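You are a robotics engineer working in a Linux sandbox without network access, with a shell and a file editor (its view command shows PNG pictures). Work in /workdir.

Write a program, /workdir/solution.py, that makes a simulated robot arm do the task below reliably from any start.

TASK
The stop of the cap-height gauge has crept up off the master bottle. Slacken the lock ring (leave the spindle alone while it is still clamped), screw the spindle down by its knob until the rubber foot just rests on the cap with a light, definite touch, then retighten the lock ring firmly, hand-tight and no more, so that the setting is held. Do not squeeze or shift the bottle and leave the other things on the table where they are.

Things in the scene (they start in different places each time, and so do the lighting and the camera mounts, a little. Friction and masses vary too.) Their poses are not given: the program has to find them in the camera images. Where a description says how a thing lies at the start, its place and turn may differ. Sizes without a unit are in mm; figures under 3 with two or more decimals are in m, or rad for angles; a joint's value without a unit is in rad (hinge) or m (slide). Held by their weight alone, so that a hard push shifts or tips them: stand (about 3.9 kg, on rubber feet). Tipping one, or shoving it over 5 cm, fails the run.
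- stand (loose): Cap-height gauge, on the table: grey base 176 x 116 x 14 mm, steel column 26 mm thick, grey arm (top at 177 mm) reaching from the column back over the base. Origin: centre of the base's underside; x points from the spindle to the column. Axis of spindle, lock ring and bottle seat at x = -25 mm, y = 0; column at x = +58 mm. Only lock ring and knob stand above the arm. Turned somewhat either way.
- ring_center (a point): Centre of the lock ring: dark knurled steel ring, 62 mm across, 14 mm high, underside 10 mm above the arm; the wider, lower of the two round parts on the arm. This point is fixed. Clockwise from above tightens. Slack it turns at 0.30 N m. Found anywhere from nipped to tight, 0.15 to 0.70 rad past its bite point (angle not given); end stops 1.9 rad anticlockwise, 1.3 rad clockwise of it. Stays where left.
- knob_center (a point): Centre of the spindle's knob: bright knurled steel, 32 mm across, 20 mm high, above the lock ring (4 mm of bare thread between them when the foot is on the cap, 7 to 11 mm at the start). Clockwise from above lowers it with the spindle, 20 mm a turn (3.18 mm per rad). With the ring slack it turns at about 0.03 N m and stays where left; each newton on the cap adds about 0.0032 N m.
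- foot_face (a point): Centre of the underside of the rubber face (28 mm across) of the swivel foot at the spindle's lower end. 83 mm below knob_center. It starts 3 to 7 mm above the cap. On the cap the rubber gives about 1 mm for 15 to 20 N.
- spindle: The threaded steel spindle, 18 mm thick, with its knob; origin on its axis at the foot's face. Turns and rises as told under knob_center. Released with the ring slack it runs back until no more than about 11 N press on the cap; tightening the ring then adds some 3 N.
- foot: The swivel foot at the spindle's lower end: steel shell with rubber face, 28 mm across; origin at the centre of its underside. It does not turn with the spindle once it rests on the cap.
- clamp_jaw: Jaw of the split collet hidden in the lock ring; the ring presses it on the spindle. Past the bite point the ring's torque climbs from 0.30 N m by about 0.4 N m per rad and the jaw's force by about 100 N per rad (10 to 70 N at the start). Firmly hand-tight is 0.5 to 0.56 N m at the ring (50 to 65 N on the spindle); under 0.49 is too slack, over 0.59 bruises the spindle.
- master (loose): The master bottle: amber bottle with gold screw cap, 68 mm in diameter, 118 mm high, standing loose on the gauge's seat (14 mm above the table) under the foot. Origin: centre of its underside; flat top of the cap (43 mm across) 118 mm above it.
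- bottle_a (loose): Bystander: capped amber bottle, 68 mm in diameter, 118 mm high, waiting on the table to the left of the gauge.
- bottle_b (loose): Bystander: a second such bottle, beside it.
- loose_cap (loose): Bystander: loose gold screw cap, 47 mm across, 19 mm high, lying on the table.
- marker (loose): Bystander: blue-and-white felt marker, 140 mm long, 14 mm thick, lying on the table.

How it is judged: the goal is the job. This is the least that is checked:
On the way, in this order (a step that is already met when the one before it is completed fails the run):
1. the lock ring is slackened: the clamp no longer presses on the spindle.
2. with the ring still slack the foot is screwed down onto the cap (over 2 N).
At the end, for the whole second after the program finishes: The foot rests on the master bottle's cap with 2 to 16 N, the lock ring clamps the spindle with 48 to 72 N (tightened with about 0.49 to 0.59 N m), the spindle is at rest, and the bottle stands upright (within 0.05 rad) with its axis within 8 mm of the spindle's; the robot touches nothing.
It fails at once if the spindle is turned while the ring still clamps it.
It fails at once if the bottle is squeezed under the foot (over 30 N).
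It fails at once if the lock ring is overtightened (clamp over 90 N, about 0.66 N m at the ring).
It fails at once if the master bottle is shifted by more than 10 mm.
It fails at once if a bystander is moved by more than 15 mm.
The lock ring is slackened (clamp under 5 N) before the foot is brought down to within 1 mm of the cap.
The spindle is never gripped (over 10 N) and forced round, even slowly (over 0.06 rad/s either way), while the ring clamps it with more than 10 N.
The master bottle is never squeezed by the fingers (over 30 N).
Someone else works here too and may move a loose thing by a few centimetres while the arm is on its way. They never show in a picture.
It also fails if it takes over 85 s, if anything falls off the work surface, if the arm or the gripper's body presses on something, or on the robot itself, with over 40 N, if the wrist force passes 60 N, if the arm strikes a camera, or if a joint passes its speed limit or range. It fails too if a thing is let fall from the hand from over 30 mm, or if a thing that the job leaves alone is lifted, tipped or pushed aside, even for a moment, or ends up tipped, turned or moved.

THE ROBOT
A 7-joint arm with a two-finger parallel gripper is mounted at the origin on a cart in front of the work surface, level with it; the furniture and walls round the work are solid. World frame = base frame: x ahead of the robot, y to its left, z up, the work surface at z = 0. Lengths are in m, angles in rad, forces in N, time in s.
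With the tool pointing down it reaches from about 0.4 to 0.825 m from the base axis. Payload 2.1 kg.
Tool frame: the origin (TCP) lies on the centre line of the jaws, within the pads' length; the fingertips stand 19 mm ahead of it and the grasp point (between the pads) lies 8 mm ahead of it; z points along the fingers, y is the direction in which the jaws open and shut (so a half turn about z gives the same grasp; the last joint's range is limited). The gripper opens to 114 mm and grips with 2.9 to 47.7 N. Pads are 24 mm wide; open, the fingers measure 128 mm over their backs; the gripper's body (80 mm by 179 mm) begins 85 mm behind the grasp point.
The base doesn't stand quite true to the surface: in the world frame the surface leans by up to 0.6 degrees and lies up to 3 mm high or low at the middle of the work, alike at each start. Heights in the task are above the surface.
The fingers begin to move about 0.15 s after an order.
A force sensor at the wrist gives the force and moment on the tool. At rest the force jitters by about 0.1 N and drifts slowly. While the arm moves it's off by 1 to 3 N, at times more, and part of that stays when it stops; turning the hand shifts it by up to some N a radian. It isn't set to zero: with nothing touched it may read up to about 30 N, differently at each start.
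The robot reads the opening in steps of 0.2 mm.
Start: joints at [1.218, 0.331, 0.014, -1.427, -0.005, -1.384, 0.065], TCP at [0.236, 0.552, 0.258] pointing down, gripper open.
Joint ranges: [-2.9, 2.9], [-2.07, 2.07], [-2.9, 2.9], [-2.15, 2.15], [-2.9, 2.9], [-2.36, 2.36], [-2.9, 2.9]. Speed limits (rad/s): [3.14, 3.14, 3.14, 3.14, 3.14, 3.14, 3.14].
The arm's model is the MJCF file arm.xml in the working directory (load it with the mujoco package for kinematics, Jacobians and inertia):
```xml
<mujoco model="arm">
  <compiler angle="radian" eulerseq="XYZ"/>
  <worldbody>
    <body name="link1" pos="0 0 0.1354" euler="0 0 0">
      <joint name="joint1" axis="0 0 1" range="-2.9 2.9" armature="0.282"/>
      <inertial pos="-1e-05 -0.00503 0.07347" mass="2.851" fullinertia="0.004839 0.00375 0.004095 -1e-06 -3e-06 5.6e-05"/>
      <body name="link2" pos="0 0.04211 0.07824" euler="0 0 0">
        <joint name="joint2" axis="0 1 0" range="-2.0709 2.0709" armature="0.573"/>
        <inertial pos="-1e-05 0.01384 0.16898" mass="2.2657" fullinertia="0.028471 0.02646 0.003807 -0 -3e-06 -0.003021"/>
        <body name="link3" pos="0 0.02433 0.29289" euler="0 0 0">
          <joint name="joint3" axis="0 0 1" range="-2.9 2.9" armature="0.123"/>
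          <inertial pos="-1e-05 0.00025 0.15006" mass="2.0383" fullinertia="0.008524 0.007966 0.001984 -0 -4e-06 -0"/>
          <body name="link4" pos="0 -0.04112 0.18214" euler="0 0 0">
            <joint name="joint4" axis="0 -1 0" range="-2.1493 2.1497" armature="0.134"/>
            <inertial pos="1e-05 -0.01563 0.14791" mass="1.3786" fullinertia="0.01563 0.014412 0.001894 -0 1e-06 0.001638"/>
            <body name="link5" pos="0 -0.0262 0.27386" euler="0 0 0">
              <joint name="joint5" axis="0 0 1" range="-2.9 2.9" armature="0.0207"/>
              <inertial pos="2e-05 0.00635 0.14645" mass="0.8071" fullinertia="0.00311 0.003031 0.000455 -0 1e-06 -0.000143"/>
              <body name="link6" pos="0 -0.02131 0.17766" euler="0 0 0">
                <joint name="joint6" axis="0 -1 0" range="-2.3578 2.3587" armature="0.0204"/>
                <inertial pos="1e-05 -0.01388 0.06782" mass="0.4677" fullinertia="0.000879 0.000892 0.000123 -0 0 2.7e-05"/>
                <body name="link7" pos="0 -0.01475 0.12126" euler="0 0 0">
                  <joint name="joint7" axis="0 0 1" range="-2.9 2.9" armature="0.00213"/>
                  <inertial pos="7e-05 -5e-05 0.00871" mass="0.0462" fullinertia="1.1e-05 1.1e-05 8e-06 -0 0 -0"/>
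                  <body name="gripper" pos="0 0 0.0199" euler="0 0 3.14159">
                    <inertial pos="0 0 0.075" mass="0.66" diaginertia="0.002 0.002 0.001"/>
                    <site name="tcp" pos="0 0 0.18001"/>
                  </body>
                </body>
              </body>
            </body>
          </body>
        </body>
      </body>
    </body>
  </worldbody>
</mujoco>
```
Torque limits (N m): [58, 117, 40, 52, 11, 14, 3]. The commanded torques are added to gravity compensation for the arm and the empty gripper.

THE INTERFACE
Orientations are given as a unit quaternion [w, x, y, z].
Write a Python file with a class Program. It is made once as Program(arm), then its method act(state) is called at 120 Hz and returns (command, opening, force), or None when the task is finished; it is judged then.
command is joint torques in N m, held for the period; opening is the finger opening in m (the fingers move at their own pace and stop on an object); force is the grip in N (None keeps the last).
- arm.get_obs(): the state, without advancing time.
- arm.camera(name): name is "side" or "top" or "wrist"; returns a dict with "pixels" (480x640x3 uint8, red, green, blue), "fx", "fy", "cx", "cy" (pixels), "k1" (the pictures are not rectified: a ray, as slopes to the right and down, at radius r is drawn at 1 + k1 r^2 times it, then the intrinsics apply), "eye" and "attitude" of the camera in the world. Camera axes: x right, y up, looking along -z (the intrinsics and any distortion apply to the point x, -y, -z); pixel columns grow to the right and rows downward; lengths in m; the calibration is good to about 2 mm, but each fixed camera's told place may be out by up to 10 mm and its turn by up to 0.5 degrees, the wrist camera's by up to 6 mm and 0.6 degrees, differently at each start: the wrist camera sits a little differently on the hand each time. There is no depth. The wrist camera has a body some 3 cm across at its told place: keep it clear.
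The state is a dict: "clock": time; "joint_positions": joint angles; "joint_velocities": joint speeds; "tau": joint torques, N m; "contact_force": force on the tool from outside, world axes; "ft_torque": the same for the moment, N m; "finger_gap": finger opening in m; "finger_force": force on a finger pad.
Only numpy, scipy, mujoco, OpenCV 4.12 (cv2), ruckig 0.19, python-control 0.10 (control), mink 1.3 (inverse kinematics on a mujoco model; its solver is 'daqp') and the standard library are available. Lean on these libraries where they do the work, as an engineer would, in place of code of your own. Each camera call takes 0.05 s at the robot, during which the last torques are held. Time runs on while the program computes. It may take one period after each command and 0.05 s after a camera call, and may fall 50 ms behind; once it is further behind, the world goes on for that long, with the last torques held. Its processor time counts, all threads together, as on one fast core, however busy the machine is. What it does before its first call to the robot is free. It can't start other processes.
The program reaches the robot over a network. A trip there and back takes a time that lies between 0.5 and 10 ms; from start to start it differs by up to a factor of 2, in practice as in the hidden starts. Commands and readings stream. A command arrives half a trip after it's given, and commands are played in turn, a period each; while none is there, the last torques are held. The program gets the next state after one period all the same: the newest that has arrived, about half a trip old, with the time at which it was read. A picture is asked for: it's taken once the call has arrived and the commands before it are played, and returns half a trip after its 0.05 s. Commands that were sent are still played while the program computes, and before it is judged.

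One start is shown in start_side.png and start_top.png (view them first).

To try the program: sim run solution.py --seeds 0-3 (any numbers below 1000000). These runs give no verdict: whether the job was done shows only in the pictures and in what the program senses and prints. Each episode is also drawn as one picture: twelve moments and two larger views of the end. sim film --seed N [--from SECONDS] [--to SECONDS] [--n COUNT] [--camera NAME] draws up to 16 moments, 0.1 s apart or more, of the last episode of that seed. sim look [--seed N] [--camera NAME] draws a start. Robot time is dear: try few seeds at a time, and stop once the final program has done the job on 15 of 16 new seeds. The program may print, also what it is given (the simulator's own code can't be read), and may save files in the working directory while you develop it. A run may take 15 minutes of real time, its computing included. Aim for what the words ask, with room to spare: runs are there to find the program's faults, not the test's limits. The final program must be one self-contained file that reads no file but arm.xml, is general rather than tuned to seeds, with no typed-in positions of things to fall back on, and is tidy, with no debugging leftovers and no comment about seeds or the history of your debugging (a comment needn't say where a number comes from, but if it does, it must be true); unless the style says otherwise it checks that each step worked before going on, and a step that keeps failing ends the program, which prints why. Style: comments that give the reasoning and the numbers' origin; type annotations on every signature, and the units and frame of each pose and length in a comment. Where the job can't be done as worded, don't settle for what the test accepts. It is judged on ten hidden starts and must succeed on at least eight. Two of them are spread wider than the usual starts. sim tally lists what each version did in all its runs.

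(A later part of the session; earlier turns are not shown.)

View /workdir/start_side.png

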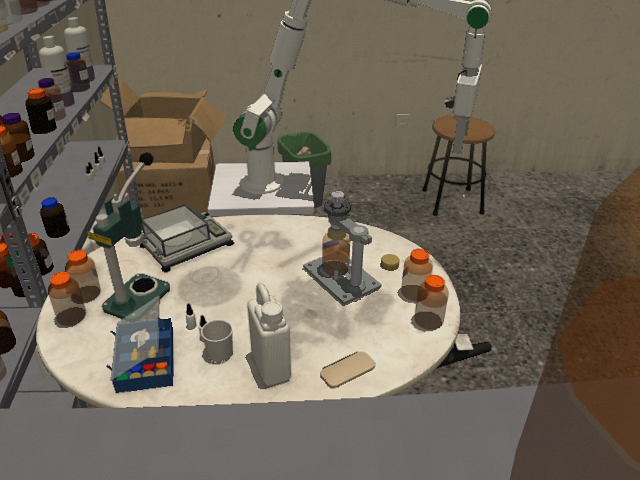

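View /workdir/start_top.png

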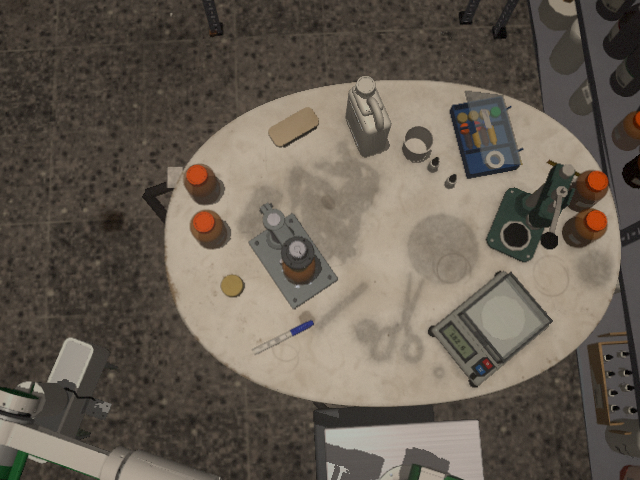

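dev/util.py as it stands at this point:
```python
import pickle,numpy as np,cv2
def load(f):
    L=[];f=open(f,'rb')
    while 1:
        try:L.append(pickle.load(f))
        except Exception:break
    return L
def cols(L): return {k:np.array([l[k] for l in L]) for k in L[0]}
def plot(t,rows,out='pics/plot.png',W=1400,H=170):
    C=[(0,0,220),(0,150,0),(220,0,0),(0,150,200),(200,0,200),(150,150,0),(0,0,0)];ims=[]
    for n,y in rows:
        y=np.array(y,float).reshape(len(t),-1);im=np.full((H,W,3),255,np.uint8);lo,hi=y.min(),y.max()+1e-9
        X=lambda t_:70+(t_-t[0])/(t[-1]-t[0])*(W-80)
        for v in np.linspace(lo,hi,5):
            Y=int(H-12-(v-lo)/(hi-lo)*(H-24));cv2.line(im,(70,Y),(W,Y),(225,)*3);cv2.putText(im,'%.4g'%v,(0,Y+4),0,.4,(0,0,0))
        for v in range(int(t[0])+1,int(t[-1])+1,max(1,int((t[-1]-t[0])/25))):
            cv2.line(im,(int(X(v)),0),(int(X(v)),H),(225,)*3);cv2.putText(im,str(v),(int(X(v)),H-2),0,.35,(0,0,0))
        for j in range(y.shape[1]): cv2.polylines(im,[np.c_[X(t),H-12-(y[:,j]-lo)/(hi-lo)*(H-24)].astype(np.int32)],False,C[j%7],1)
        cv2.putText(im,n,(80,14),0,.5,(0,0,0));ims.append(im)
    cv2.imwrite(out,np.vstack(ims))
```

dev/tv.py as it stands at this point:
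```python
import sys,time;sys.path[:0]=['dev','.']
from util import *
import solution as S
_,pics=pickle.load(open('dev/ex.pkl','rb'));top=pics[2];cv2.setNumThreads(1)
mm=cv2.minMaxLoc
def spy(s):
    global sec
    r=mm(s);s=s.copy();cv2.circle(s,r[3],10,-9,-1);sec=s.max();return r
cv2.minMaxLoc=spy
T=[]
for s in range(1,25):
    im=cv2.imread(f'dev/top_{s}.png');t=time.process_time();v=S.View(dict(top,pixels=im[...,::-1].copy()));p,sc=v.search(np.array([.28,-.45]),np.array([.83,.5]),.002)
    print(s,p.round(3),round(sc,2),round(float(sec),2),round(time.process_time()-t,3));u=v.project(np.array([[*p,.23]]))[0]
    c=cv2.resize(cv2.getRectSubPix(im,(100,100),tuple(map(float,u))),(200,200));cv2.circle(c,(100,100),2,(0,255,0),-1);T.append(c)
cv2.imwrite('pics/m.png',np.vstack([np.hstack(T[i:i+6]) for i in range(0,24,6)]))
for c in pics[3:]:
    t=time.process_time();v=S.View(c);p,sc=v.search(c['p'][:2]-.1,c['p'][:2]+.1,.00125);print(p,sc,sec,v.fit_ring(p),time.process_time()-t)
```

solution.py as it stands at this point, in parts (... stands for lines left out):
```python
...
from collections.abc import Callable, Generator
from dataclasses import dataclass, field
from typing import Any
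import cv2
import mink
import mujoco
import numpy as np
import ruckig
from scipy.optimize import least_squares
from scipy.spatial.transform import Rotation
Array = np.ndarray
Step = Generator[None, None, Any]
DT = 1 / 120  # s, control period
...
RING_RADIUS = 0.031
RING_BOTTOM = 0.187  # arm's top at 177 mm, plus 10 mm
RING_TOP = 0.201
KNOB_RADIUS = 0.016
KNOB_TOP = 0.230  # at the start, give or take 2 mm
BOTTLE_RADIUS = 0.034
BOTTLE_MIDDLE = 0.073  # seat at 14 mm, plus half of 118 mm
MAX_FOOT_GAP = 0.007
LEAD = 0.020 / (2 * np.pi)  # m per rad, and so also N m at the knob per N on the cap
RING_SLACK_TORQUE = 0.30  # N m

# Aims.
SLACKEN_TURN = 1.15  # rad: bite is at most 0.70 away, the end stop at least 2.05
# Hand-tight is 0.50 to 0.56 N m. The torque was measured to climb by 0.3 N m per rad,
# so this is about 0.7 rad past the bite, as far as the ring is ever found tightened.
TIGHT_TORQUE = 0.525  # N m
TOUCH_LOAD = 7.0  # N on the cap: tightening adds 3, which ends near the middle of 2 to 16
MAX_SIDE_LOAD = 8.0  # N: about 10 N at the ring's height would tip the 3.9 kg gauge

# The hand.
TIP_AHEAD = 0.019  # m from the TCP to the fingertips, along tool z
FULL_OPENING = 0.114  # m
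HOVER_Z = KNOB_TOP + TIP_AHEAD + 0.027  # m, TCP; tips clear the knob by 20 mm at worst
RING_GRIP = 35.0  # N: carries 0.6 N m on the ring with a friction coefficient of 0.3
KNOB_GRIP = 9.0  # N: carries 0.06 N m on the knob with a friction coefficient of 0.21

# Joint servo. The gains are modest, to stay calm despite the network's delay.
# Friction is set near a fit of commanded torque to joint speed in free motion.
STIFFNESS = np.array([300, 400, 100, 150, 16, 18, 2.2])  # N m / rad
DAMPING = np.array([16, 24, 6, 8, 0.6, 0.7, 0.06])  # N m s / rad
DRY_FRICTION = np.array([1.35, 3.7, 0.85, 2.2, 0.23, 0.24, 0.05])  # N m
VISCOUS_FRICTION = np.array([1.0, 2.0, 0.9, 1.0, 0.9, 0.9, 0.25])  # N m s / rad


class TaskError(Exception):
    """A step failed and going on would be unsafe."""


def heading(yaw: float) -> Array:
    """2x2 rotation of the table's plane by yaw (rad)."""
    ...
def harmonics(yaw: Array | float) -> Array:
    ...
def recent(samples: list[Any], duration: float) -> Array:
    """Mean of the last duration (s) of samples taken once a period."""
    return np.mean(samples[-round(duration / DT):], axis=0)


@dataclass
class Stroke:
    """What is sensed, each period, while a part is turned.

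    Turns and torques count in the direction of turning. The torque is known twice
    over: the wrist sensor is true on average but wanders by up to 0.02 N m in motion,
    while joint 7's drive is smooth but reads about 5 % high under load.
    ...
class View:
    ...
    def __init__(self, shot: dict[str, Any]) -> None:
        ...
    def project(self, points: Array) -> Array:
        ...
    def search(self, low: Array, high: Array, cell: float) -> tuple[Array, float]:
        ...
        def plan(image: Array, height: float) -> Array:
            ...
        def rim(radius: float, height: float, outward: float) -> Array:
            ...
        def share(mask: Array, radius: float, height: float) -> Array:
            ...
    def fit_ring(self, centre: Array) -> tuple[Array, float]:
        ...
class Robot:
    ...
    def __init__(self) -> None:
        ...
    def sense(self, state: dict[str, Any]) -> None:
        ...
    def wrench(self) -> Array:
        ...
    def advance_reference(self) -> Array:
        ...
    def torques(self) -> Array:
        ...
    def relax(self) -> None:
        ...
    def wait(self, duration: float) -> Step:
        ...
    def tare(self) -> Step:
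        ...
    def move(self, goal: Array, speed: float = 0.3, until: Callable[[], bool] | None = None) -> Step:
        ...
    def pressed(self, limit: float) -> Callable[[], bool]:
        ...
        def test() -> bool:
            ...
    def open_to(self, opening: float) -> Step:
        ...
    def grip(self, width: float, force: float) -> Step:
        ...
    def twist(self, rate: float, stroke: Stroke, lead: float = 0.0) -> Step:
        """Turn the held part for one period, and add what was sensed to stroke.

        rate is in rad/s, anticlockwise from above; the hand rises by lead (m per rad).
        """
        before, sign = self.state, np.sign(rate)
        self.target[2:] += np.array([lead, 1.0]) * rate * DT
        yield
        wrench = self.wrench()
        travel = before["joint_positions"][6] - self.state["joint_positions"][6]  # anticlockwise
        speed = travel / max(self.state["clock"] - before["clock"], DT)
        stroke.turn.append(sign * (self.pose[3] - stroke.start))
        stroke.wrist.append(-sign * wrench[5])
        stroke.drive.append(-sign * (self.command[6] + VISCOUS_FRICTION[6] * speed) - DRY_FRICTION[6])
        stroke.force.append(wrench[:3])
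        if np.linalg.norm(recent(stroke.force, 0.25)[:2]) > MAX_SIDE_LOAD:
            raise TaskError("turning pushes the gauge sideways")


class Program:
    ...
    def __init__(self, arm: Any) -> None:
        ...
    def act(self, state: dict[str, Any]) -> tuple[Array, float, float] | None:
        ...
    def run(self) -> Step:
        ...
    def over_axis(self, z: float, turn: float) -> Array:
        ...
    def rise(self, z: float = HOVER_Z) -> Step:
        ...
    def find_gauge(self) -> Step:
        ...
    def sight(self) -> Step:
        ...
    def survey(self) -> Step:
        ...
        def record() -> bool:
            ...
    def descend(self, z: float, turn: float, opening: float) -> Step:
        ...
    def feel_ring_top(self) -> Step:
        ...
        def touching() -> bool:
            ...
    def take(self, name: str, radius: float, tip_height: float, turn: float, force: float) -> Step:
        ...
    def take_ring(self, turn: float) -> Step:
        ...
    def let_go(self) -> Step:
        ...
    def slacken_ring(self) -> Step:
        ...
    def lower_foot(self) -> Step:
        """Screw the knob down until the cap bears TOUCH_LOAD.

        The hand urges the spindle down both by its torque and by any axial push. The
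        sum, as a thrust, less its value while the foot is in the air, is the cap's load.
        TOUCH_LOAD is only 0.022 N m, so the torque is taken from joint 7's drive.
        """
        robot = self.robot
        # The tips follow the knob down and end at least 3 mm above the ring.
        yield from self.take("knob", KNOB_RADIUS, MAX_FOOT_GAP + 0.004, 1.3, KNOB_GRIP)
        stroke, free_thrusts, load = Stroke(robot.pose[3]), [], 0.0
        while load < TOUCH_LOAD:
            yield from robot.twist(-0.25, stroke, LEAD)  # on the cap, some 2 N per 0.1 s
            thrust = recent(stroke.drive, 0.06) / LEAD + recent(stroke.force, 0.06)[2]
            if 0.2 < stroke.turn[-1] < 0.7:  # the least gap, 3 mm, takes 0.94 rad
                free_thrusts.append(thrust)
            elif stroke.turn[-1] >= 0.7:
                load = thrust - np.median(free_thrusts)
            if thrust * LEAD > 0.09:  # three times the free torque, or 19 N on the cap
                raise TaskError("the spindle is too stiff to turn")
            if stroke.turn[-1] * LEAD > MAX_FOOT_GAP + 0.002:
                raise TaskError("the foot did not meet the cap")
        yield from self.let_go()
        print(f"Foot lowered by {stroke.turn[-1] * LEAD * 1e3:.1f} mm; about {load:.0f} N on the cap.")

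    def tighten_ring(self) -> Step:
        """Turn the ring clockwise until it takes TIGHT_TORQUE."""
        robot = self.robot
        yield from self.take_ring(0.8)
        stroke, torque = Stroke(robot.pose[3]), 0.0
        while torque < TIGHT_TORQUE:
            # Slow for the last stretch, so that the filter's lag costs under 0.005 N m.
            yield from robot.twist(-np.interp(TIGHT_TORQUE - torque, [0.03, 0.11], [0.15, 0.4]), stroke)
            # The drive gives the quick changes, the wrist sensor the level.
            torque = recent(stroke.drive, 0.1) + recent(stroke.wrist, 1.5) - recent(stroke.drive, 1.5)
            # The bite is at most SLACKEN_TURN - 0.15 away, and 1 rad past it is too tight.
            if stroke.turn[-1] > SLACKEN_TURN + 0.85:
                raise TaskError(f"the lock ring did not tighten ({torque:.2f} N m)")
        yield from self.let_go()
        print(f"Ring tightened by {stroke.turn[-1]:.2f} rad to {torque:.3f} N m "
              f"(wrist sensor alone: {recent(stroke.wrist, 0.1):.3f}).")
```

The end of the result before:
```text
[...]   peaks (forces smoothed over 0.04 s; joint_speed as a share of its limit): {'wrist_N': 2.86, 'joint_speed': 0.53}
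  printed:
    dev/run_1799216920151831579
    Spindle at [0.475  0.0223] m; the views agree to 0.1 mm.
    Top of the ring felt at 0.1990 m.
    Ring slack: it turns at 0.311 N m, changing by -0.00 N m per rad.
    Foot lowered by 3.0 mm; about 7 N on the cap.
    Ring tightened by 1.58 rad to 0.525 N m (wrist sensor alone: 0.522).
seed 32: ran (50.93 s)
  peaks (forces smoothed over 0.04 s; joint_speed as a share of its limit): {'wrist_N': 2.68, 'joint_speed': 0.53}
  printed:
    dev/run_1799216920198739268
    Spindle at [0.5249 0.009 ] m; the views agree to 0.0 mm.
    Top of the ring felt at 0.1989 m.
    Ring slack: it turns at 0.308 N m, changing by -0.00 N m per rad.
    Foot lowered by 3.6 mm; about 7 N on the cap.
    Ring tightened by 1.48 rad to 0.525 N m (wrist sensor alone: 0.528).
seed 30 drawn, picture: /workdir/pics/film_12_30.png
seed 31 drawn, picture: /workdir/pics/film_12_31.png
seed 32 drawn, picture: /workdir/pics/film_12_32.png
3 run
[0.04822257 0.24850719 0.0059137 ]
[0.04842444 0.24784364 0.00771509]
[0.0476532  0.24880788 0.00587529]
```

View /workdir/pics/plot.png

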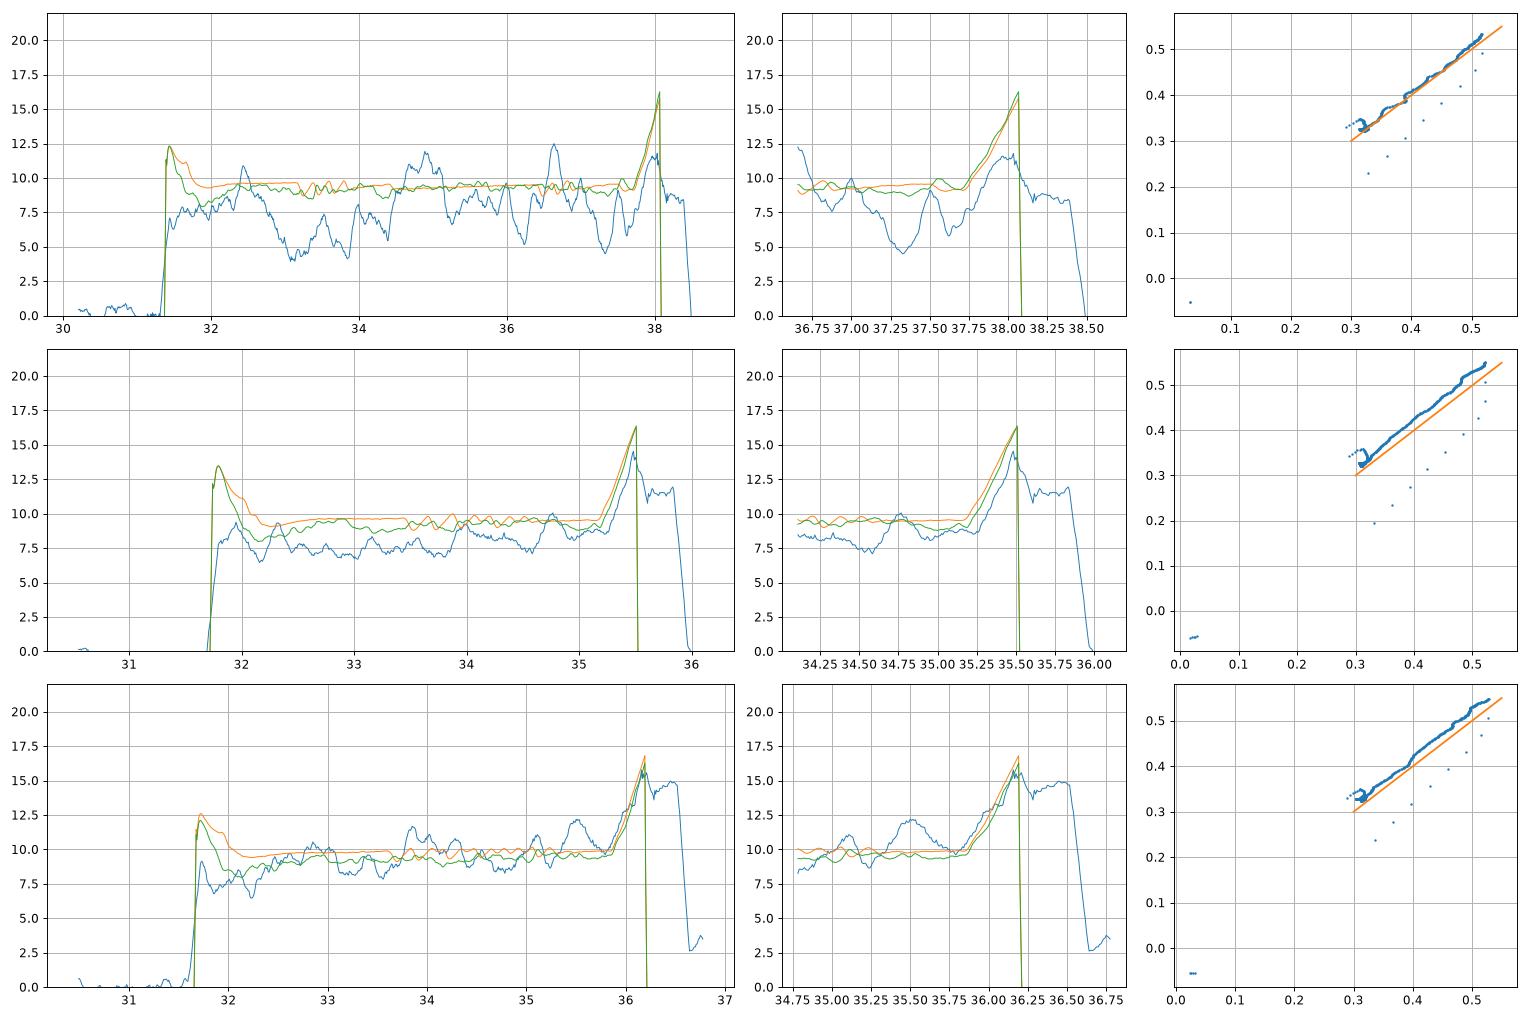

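```bash
cd /workdir && cat > dev/g.py <<'E'
import sys,glob;sys.path[:0]=['dev','.']
from util import *
from scipy.ndimage import label
for f in sorted(glob.glob('dev/run_*.log')):
    D=cols(load(f));l,n=label(D['hold']);v=np.gradient(D['joint_positions'][:,6])*120;m=D['cmd'][:,6]-.25*v-.05;w=D['w'][:,5]
    k=np.where((l==3)&(v>.05)&(m>.2))[0];y=D['pose'][k[0],3]-D['pose'][k,3];a=k[(y>.25)&(y<.45)];b=y>y[-1]-.5;p=np.polyfit(y[b],m[k][b],1);kk=k[y>.25]
    print('slack drive %.3f wrist %.3f | gain %.3f | end drive %.3f slope %.3f past bite %.3f'%(m[a].mean(),w[a].mean(),m[kk].sum()/w[kk].sum(),m[k[-14:-2]].mean(),p[0],y[-1]-(m[a].mean()-p[1])/p[0]))
E
python dev/g.py
```

```text
slack drive 0.321 wrist 0.310 | gain 1.051 | end drive 0.540 slope 0.338 past bite 0.649
slack drive 0.322 wrist 0.309 | gain 1.051 | end drive 0.545 slope 0.342 past bite 0.654
slack drive 0.322 wrist 0.306 | gain 1.062 | end drive 0.548 slope 0.341 past bite 0.667
slack drive 0.322 wrist 0.317 | gain 1.013 | end drive 0.531 slope 0.337 past bite 0.623
slack drive 0.321 wrist 0.309 | gain 1.050 | end drive 0.549 slope 0.341 past bite 0.669
slack drive 0.323 wrist 0.312 | gain 1.043 | end drive 0.546 slope 0.341 past bite 0.655
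```

```bash
cd /workdir && python - <<'E'
s=open('solution.py').read()
def R(a,b):
    global s
    assert s.count(a)==1,a
    s=s.replace(a,b)
a=s.index("# Hand-tight is 0.50");b=s.index("TOUCH_LOAD = ")
s=s[:a]+"TIGHT_TORQUE = 0.53  # N m, the middle of hand-tight (0.50 to 0.56)\n"+s[b:]
R("""0.9, 0.9, 0.25])  # N m s / rad
""","""0.9, 0.9, 0.25])  # N m s / rad
DRIVE_EFFICIENCY = 0.95  # of joint 7 under load, measured against the wrist sensor
""")
R("""        stroke.drive.append(-sign * (self.command[6] + VISCOUS_FRICTION[6] * speed) - DRY_FRICTION[6])
""","""        stroke.drive.append(DRIVE_EFFICIENCY * net)
""")
R("""        stroke.turn.append(""","""        net = -sign * (self.command[6] + VISCOUS_FRICTION[6] * speed) - DRY_FRICTION[6]
        stroke.turn.append(""")
R("is smooth but reads about 5 % high under load.","is smooth but relies on a model of the joint's friction.")
R("""            # The drive gives the quick changes, the wrist sensor the level.
            torque = recent(stroke.drive, 0.1) + recent(stroke.wrist, 1.5) - recent(stroke.drive, 1.5)
""","""            # The drive gives the quick changes; for the level both sources count equally.
            disagreement = recent(stroke.wrist, 1.5) - recent(stroke.drive, 1.5)
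            torque = recent(stroke.drive, 0.1) + disagreement / 2
""")
R("< 0.7:  # the least","< 0.6:  # the least");R(">= 0.7:",">= 0.6:")
R("MAX_SIDE_LOAD = 8.0  # N: about 10 N at the ring's height would tip the 3.9 kg gauge","MAX_SIDE_LOAD = 8.0  # N: 38 N of weight x 0.05 m / 0.2 m, some 10 N, would tip the gauge")
open('solution.py','w').write(s)
E
sim run solution.py --seeds 100-103
```

```text
seed 100: ran (51.93 s)
  peaks (forces smoothed over 0.04 s; joint_speed as a share of its limit): {'wrist_N': 2.93, 'joint_speed': 0.52}
  printed:
    Spindle at [0.4774 0.0768] m; the views agree to 0.1 mm.
    Top of the ring felt at 0.1992 m.
    Ring slack: it turns at 0.311 N m, changing by 0.00 N m per rad.
    Foot lowered by 4.2 mm; about 7 N on the cap.
    Ring tightened by 1.67 rad to 0.530 N m (wrist sensor alone: 0.530).
seed 101: ran (50.16 s)
  peaks (forces smoothed over 0.04 s; joint_speed as a share of its limit): {'wrist_N': 2.62, 'joint_speed': 0.53}
  printed:
    Spindle at [0.6099 0.1816] m; the views agree to 0.0 mm.
    Top of the ring felt at 0.1996 m.
    Ring slack: it turns at 0.317 N m, changing by 0.00 N m per rad.
    Foot lowered by 3.1 mm; about 7 N on the cap.
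    Ring tightened by 1.68 rad to 0.530 N m (wrist sensor alone: 0.525).
seed 102: ran (50.1 s)
  peaks (forces smoothed over 0.04 s; joint_speed as a share of its limit): {'wrist_N': 2.88, 'joint_speed': 0.52}
  printed:
    Spindle at [0.4463 0.0404] m; the views agree to 0.1 mm.
    Top of the ring felt at 0.1991 m.
    Ring slack: it turns at 0.311 N m, changing by -0.00 N m per rad.
    Foot lowered by 3.0 mm; about 7 N on the cap.
    Ring tightened by 1.64 rad to 0.530 N m (wrist sensor alone: 0.527).
seed 103: ran (51.49 s)
  peaks (forces smoothed over 0.04 s; joint_speed as a share of its limit): {'wrist_N': 2.88, 'joint_speed': 0.54}
  printed:
    Spindle at [0.4657 0.0412] m; the views agree to 0.1 mm.
    Top of the ring felt at 0.1991 m.
    Ring slack: it turns at 0.317 N m, changing by -0.00 N m per rad.
    Foot lowered by 4.2 mm; about 7 N on the cap.
    Ring tightened by 1.53 rad to 0.530 N m (wrist sensor alone: 0.522).
seed 100 drawn, picture: /workdir/pics/film_16_100.png
seed 101 drawn, picture: /workdir/pics/film_16_101.png
seed 102 drawn, picture: /workdir/pics/film_16_102.png
seed 103 drawn, picture: /workdir/pics/film_16_103.png
4 run
```

View /workdir/pics/film_16_101.png

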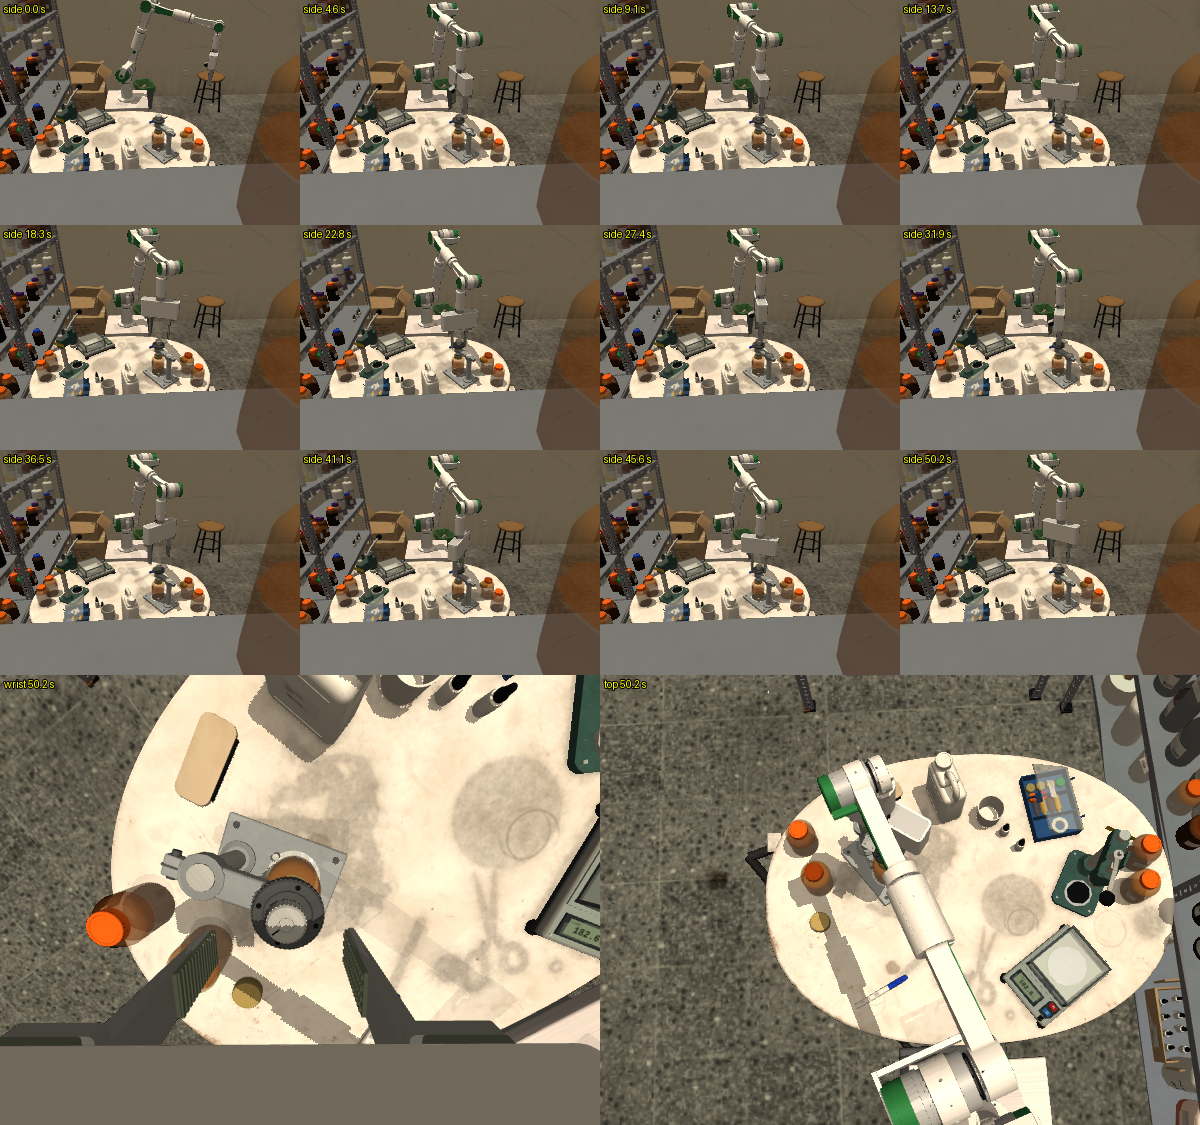

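```bash
cd /workdir && python - <<'E'
import sys;sys.path[:0]=['dev','.']
from util import *
import solution as S
top=pickle.load(open('dev/ex.pkl','rb'))[1][2];box=np.array([.28,-.45]),np.array([.83,.5]),.002
for g in [(.5,.5,.5),(1.6,1.6,1.6),(1.12,1,.85),(.85,1,1.15)]:
    r=[]
    for s in range(1,25):
        im=cv2.imread(f'dev/top_{s}.png')[...,::-1].copy();p0,_=S.View(dict(top,pixels=im)).search(*box)
        p,sc=S.View(dict(top,pixels=np.clip(im*np.array(g)+np.random.randn(*im.shape)*2,0,255).astype('u1'))).search(*box);r.append((np.linalg.norm(p-p0),sc))
    r=np.array(r);print(g,r[:,0].max(),r[:,1].min())
E
for r in 104-107 108-111 112-115; do sim run solution.py --seeds $r | grep -v drawn; done; sim tally
```

```text
(0.5, 0.5, 0.5) 0.0028284271247461927 2.068169593811035
(1.6, 1.6, 1.6) 0.0 2.11152720451355
(1.12, 1, 0.85) 0.0020000000000000018 2.0874481201171875
(0.85, 1, 1.15) 0.0020000000000000018 1.5834450721740723
seed 104: ran (51.11 s)
  peaks (forces smoothed over 0.04 s; joint_speed as a share of its limit): {'wrist_N': 2.79, 'joint_speed': 0.52}
  printed:
    Spindle at [0.5199 0.1257] m; the views agree to 0.1 mm.
    Top of the ring felt at 0.1993 m.
    Ring slack: it turns at 0.313 N m, changing by 0.00 N m per rad.
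    Foot lowered by 4.4 mm; about 7 N on the cap.
    Ring tightened by 1.33 rad to 0.530 N m (wrist sensor alone: 0.522).
seed 105: ran (51.96 s)
  peaks (forces smoothed over 0.04 s; joint_speed as a share of its limit): {'wrist_N': 2.74, 'joint_speed': 0.53}
  printed:
    Spindle at [0.5832 0.1832] m; the views agree to 0.1 mm.
    Top of the ring felt at 0.1996 m.
    Ring slack: it turns at 0.324 N m, changing by -0.00 N m per rad.
    Foot lowered by 4.5 mm; about 7 N on the cap.
    Ring tightened by 1.59 rad to 0.530 N m (wrist sensor alone: 0.543).
seed 106: ran (54.8 s)
  peaks (forces smoothed over 0.04 s; joint_speed as a share of its limit): {'wrist_N': 2.6, 'joint_speed': 0.53}
  printed:
    Spindle at [ 0.5226 -0.0172] m; the views agree to 0.0 mm.
    Top of the ring felt at 0.1989 m.
    Ring slack: it turns at 0.310 N m, changing by -0.00 N m per rad.
    Foot lowered by 5.7 mm; about 7 N on the cap.
    Ring tightened by 1.74 rad to 0.530 N m (wrist sensor alone: 0.528).
seed 107: ran (54.43 s)
  peaks (forces smoothed over 0.04 s; joint_speed as a share of its limit): {'wrist_N': 2.83, 'joint_speed': 0.52}
  printed:
    Spindle at [0.5449 0.0237] m; the views agree to 0.1 mm.
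    Top of the ring felt at 0.1990 m.
    Ring slack: it turns at 0.307 N m, changing by 0.00 N m per rad.
    Foot lowered by 6.3 mm; about 7 N on the cap.
    Ring tightened by 1.33 rad to 0.530 N m (wrist sensor alone: 0.526).
4 run
seed 108: ran (52.88 s)
  peaks (forces smoothed over 0.04 s; joint_speed as a share of its limit): {'wrist_N': 2.58, 'joint_speed': 0.52}
  printed:
    Spindle at [0.5489 0.0553] m; the views agree to 0.1 mm.
    Top of the ring felt at 0.1991 m.
    Ring slack: it turns at 0.314 N m, changing by 0.00 N m per rad.
    Foot lowered by 5.2 mm; about 7 N on the cap.
    Ring tightened by 1.43 rad to 0.530 N m (wrist sensor alone: 0.531).
seed 109: ran (51.48 s)
  peaks (forces smoothed over 0.04 s; joint_speed as a share of its limit): {'wrist_N': 3.28, 'joint_speed': 0.52}
  printed:
    Spindle at [0.4701 0.1663] m; the views agree to 0.0 mm.
    Top of the ring felt at 0.1995 m.
    Ring slack: it turns at 0.327 N m, changing by 0.00 N m per rad.
    Foot lowered by 4.8 mm; about 7 N on the cap.
    Ring tightened by 1.21 rad to 0.530 N m (wrist sensor alone: 0.533).
seed 110: ran (55.5 s)
  peaks (forces smoothed over 0.04 s; joint_speed as a share of its limit): {'wrist_N': 2.66, 'joint_speed': 0.53}
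  printed:
    Spindle at [ 0.5208 -0.0025] m; the views agree to 0.1 mm.
    Top of the ring felt at 0.1989 m.
    Ring slack: it turns at 0.315 N m, changing by -0.00 N m per rad.
    Foot lowered by 6.5 mm; about 7 N on the cap.
    Ring tightened by 1.54 rad to 0.530 N m (wrist sensor alone: 0.523).
seed 111: ran (54.42 s)
  peaks (forces smoothed over 0.04 s; joint_speed as a share of its limit): {'wrist_N': 2.97, 'joint_speed': 0.52}
  printed:
    Spindle at [0.4258 0.1144] m; the views agree to 0.0 mm.
    Top of the ring felt at 0.1993 m.
    Ring slack: it turns at 0.310 N m, changing by -0.00 N m per rad.
    Foot lowered by 6.0 mm; about 7 N on the cap.
    Ring tightened by 1.66 rad to 0.530 N m (wrist sensor alone: 0.528).
4 run
seed 112: ran (53.13 s)
  peaks (forces smoothed over 0.04 s; joint_speed as a share of its limit): {'wrist_N': 2.63, 'joint_speed': 0.53}
  printed:
    Spindle at [0.5417 0.1902] m; the views agree to 0.0 mm.
    Top of the ring felt at 0.1996 m.
    Ring slack: it turns at 0.306 N m, changing by 0.00 N m per rad.
    Foot lowered by 5.7 mm; about 7 N on the cap.
    Ring tightened by 1.37 rad to 0.530 N m (wrist sensor alone: 0.529).
seed 113: ran (54.79 s)
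  peaks (forces smoothed over 0.04 s; joint_speed as a share of its limit): {'wrist_N': 2.96, 'joint_speed': 0.53}
  printed:
    Spindle at [0.4151 0.1151] m; the views agree to 0.1 mm.
    Top of the ring felt at 0.1993 m.
    Ring slack: it turns at 0.296 N m, changing by 0.00 N m per rad.
    Foot lowered by 6.8 mm; about 7 N on the cap.
    Ring tightened by 1.37 rad to 0.530 N m (wrist sensor alone: 0.533).
seed 114: ran (51.59 s)
  peaks (forces smoothed over 0.04 s; joint_speed as a share of its limit): {'wrist_N': 2.79, 'joint_speed': 0.52}
  printed:
    Spindle at [ 0.5422 -0.0466] m; the views agree to 0.1 mm.
    Top of the ring felt at 0.1988 m.
    Ring slack: it turns at 0.309 N m, changing by 0.00 N m per rad.
    Foot lowered by 3.4 mm; about 7 N on the cap.
    Ring tightened by 1.72 rad to 0.530 N m (wrist sensor alone: 0.524).
seed 115: ran (54.71 s)
  peaks (forces smoothed over 0.04 s; joint_speed as a share of its limit): {'wrist_N': 2.67, 'joint_speed': 0.52}
  printed:
    Spindle at [0.5705 0.0323] m; the views agree to 0.0 mm.
    Top of the ring felt at 0.1990 m.
    Ring slack: it turns at 0.315 N m, changing by -0.00 N m per rad.
    Foot lowered by 6.1 mm; about 7 N on the cap.
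    Ring tightened by 1.53 rad to 0.530 N m (wrist sensor alone: 0.531).
4 run
version 1, dev/explore.py: 1 runs, on seeds 1; peak wrist force 117 N, highest fall 0 mm, largest shift of a thing to be left alone 0 mm
version 2, dev/explore.py: 1 runs, on seeds 1; peak wrist force 2 N, highest fall 0 mm, largest shift of a thing to be left alone 0 mm
version 3, dev/logged.py: 1 runs, on seeds 1; peak wrist force 3 N, highest fall 0 mm, largest shift of a thing to be left alone 0 mm
version 4, dev/logged.py: 3 runs, on seeds 2-4; peak wrist force 3 N, highest fall 0 mm, largest shift of a thing to be left alone 0 mm
version 5, dev/shifted.py: 2 runs, on seeds 10-11; peak wrist force 3 N, highest fall 0 mm, largest shift of a thing to be left alone 0 mm
version 6, dev/logged.py: 1 runs, on seeds 13; peak wrist force 3 N, highest fall 0 mm, largest shift of a thing to be left alone 0 mm
version 7, dev/logged.py: 3 runs, on seeds 30-32; peak wrist force 3 N, highest fall 0 mm, largest shift of a thing to be left alone 0 mm
version 8, solution.py as it stands: 16 runs, on seeds 100-115; peak wrist force 3 N, highest fall 0 mm, largest shift of a thing to be left alone 0 mm
```

```bash
cd /workdir && python - <<'E'
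import cv2,glob,numpy as np,ast
T=[cv2.imread(glob.glob(f'pics/film_*_{s}.png')[0])[740:1000,130:450] for s in range(100,116)]
cv2.imwrite('pics/m.png',np.vstack([np.hstack(T[i:i+4]) for i in range(0,16,4)]))
print([f.name for f in ast.walk(ast.parse(open('solution.py').read())) if isinstance(f,ast.FunctionDef) and (f.returns is None or any(a.annotation is None and a.arg!='self' for a in f.args.args))])
E
grep -nE "seed|pickle|open\(|dev/" solution.py; sed -n 1,72p solution.py
```

View /workdir/pics/m.png

```text
[]
"""Reset the stop of the cap-height gauge on its master bottle.

1. Find the lock ring roughly with the top camera, then finely with the wrist
   camera from several turns of the hand. That sweep also calibrates the camera's
   mounting error and the wrist sensor's offset, which both change with the turn.
2. Feel for the top of the ring, as the table's height is known only to some mm.
3. Slacken the ring, screw the knob down until its torque shows a light load on
   the cap, and tighten the ring to a measured torque.

Units are m, rad, N, N m and s. Positions, forces and moments are in the world
frame unless a comment says otherwise. The tool always points down, so a "pose"
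is [x, y, z, yaw] of the TCP; yaw is anticlockwise from above, from world x to
tool x. Steps that take time are generators that yield once per control period.
"""

from collections.abc import Callable, Generator
from dataclasses import dataclass, field
from typing import Any

import cv2
import mink
import mujoco
import numpy as np
import ruckig
from scipy.optimize import least_squares
from scipy.spatial.transform import Rotation

Array = np.ndarray
Step = Generator[None, None, Any]

DT = 1 / 120  # s, control period

# The gauge, from the task's description. Lengths in m, heights above the table.
RING_RADIUS = 0.031
RING_BOTTOM = 0.187  # arm's top at 177 mm, plus 10 mm
RING_TOP = 0.201
KNOB_RADIUS = 0.016
KNOB_TOP = 0.230  # at the start, give or take 2 mm
BOTTLE_RADIUS = 0.034
BOTTLE_MIDDLE = 0.073  # seat at 14 mm, plus half of 118 mm
MAX_FOOT_GAP = 0.007
LEAD = 0.020 / (2 * np.pi)  # m per rad, and so also N m at the knob per N on the cap
RING_SLACK_TORQUE = 0.30  # N m

# Aims.
SLACKEN_TURN = 1.15  # rad: bite is at most 0.70 away, the end stop at least 2.05
TIGHT_TORQUE = 0.53  # N m, the middle of hand-tight (0.50 to 0.56)
TOUCH_LOAD = 7.0  # N on the cap: tightening adds 3, which ends near the middle of 2 to 16
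MAX_SIDE_LOAD = 8.0  # N: 38 N of weight x 0.05 m / 0.2 m, some 10 N, would tip the gauge

# The hand.
TIP_AHEAD = 0.019  # m from the TCP to the fingertips, along tool z
FULL_OPENING = 0.114  # m
HOVER_Z = KNOB_TOP + TIP_AHEAD + 0.027  # m, TCP; tips clear the knob by 20 mm at worst
RING_GRIP = 35.0  # N: carries 0.6 N m on the ring with a friction coefficient of 0.3
KNOB_GRIP = 9.0  # N: carries 0.06 N m on the knob with a friction coefficient of 0.21

# Joint servo. The gains are modest, to stay calm despite the network's delay.
# Friction is set near a fit of commanded torque to joint speed in free motion.
STIFFNESS = np.array([300, 400, 100, 150, 16, 18, 2.2])  # N m / rad
DAMPING = np.array([16, 24, 6, 8, 0.6, 0.7, 0.06])  # N m s / rad
DRY_FRICTION = np.array([1.35, 3.7, 0.85, 2.2, 0.23, 0.24, 0.05])  # N m
VISCOUS_FRICTION = np.array([1.0, 2.0, 0.9, 1.0, 0.9, 0.9, 0.25])  # N m s / rad
DRIVE_EFFICIENCY = 0.95  # of joint 7 under load, measured against the wrist sensor


class TaskError(Exception):
    """A step failed and going on would be unsafe."""


def heading(yaw: float) -> Array:
    """2x2 rotation of the table's plane by yaw (rad)."""
```

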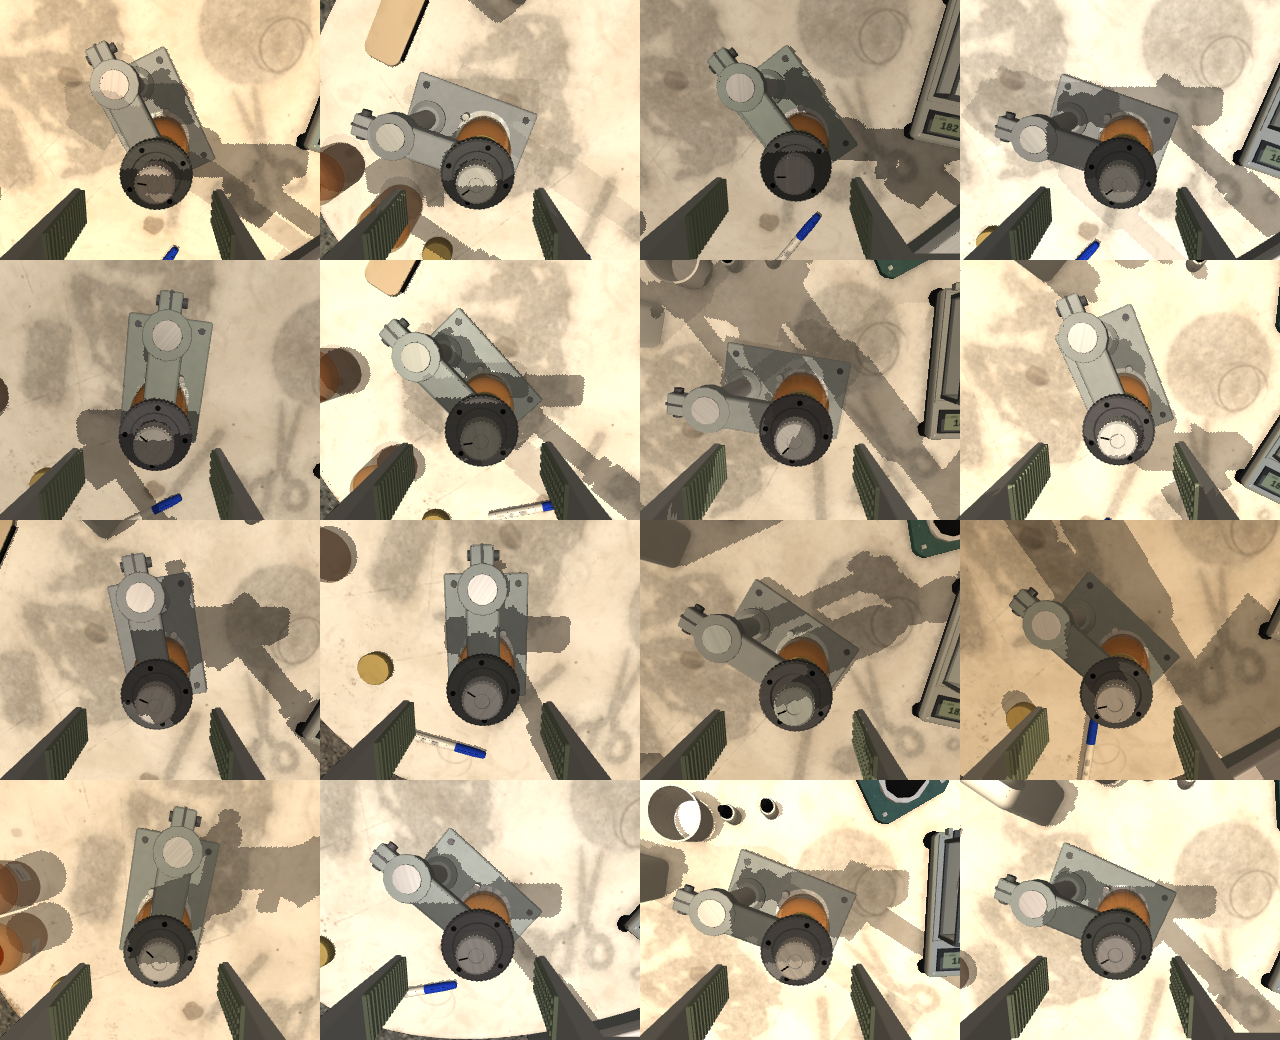

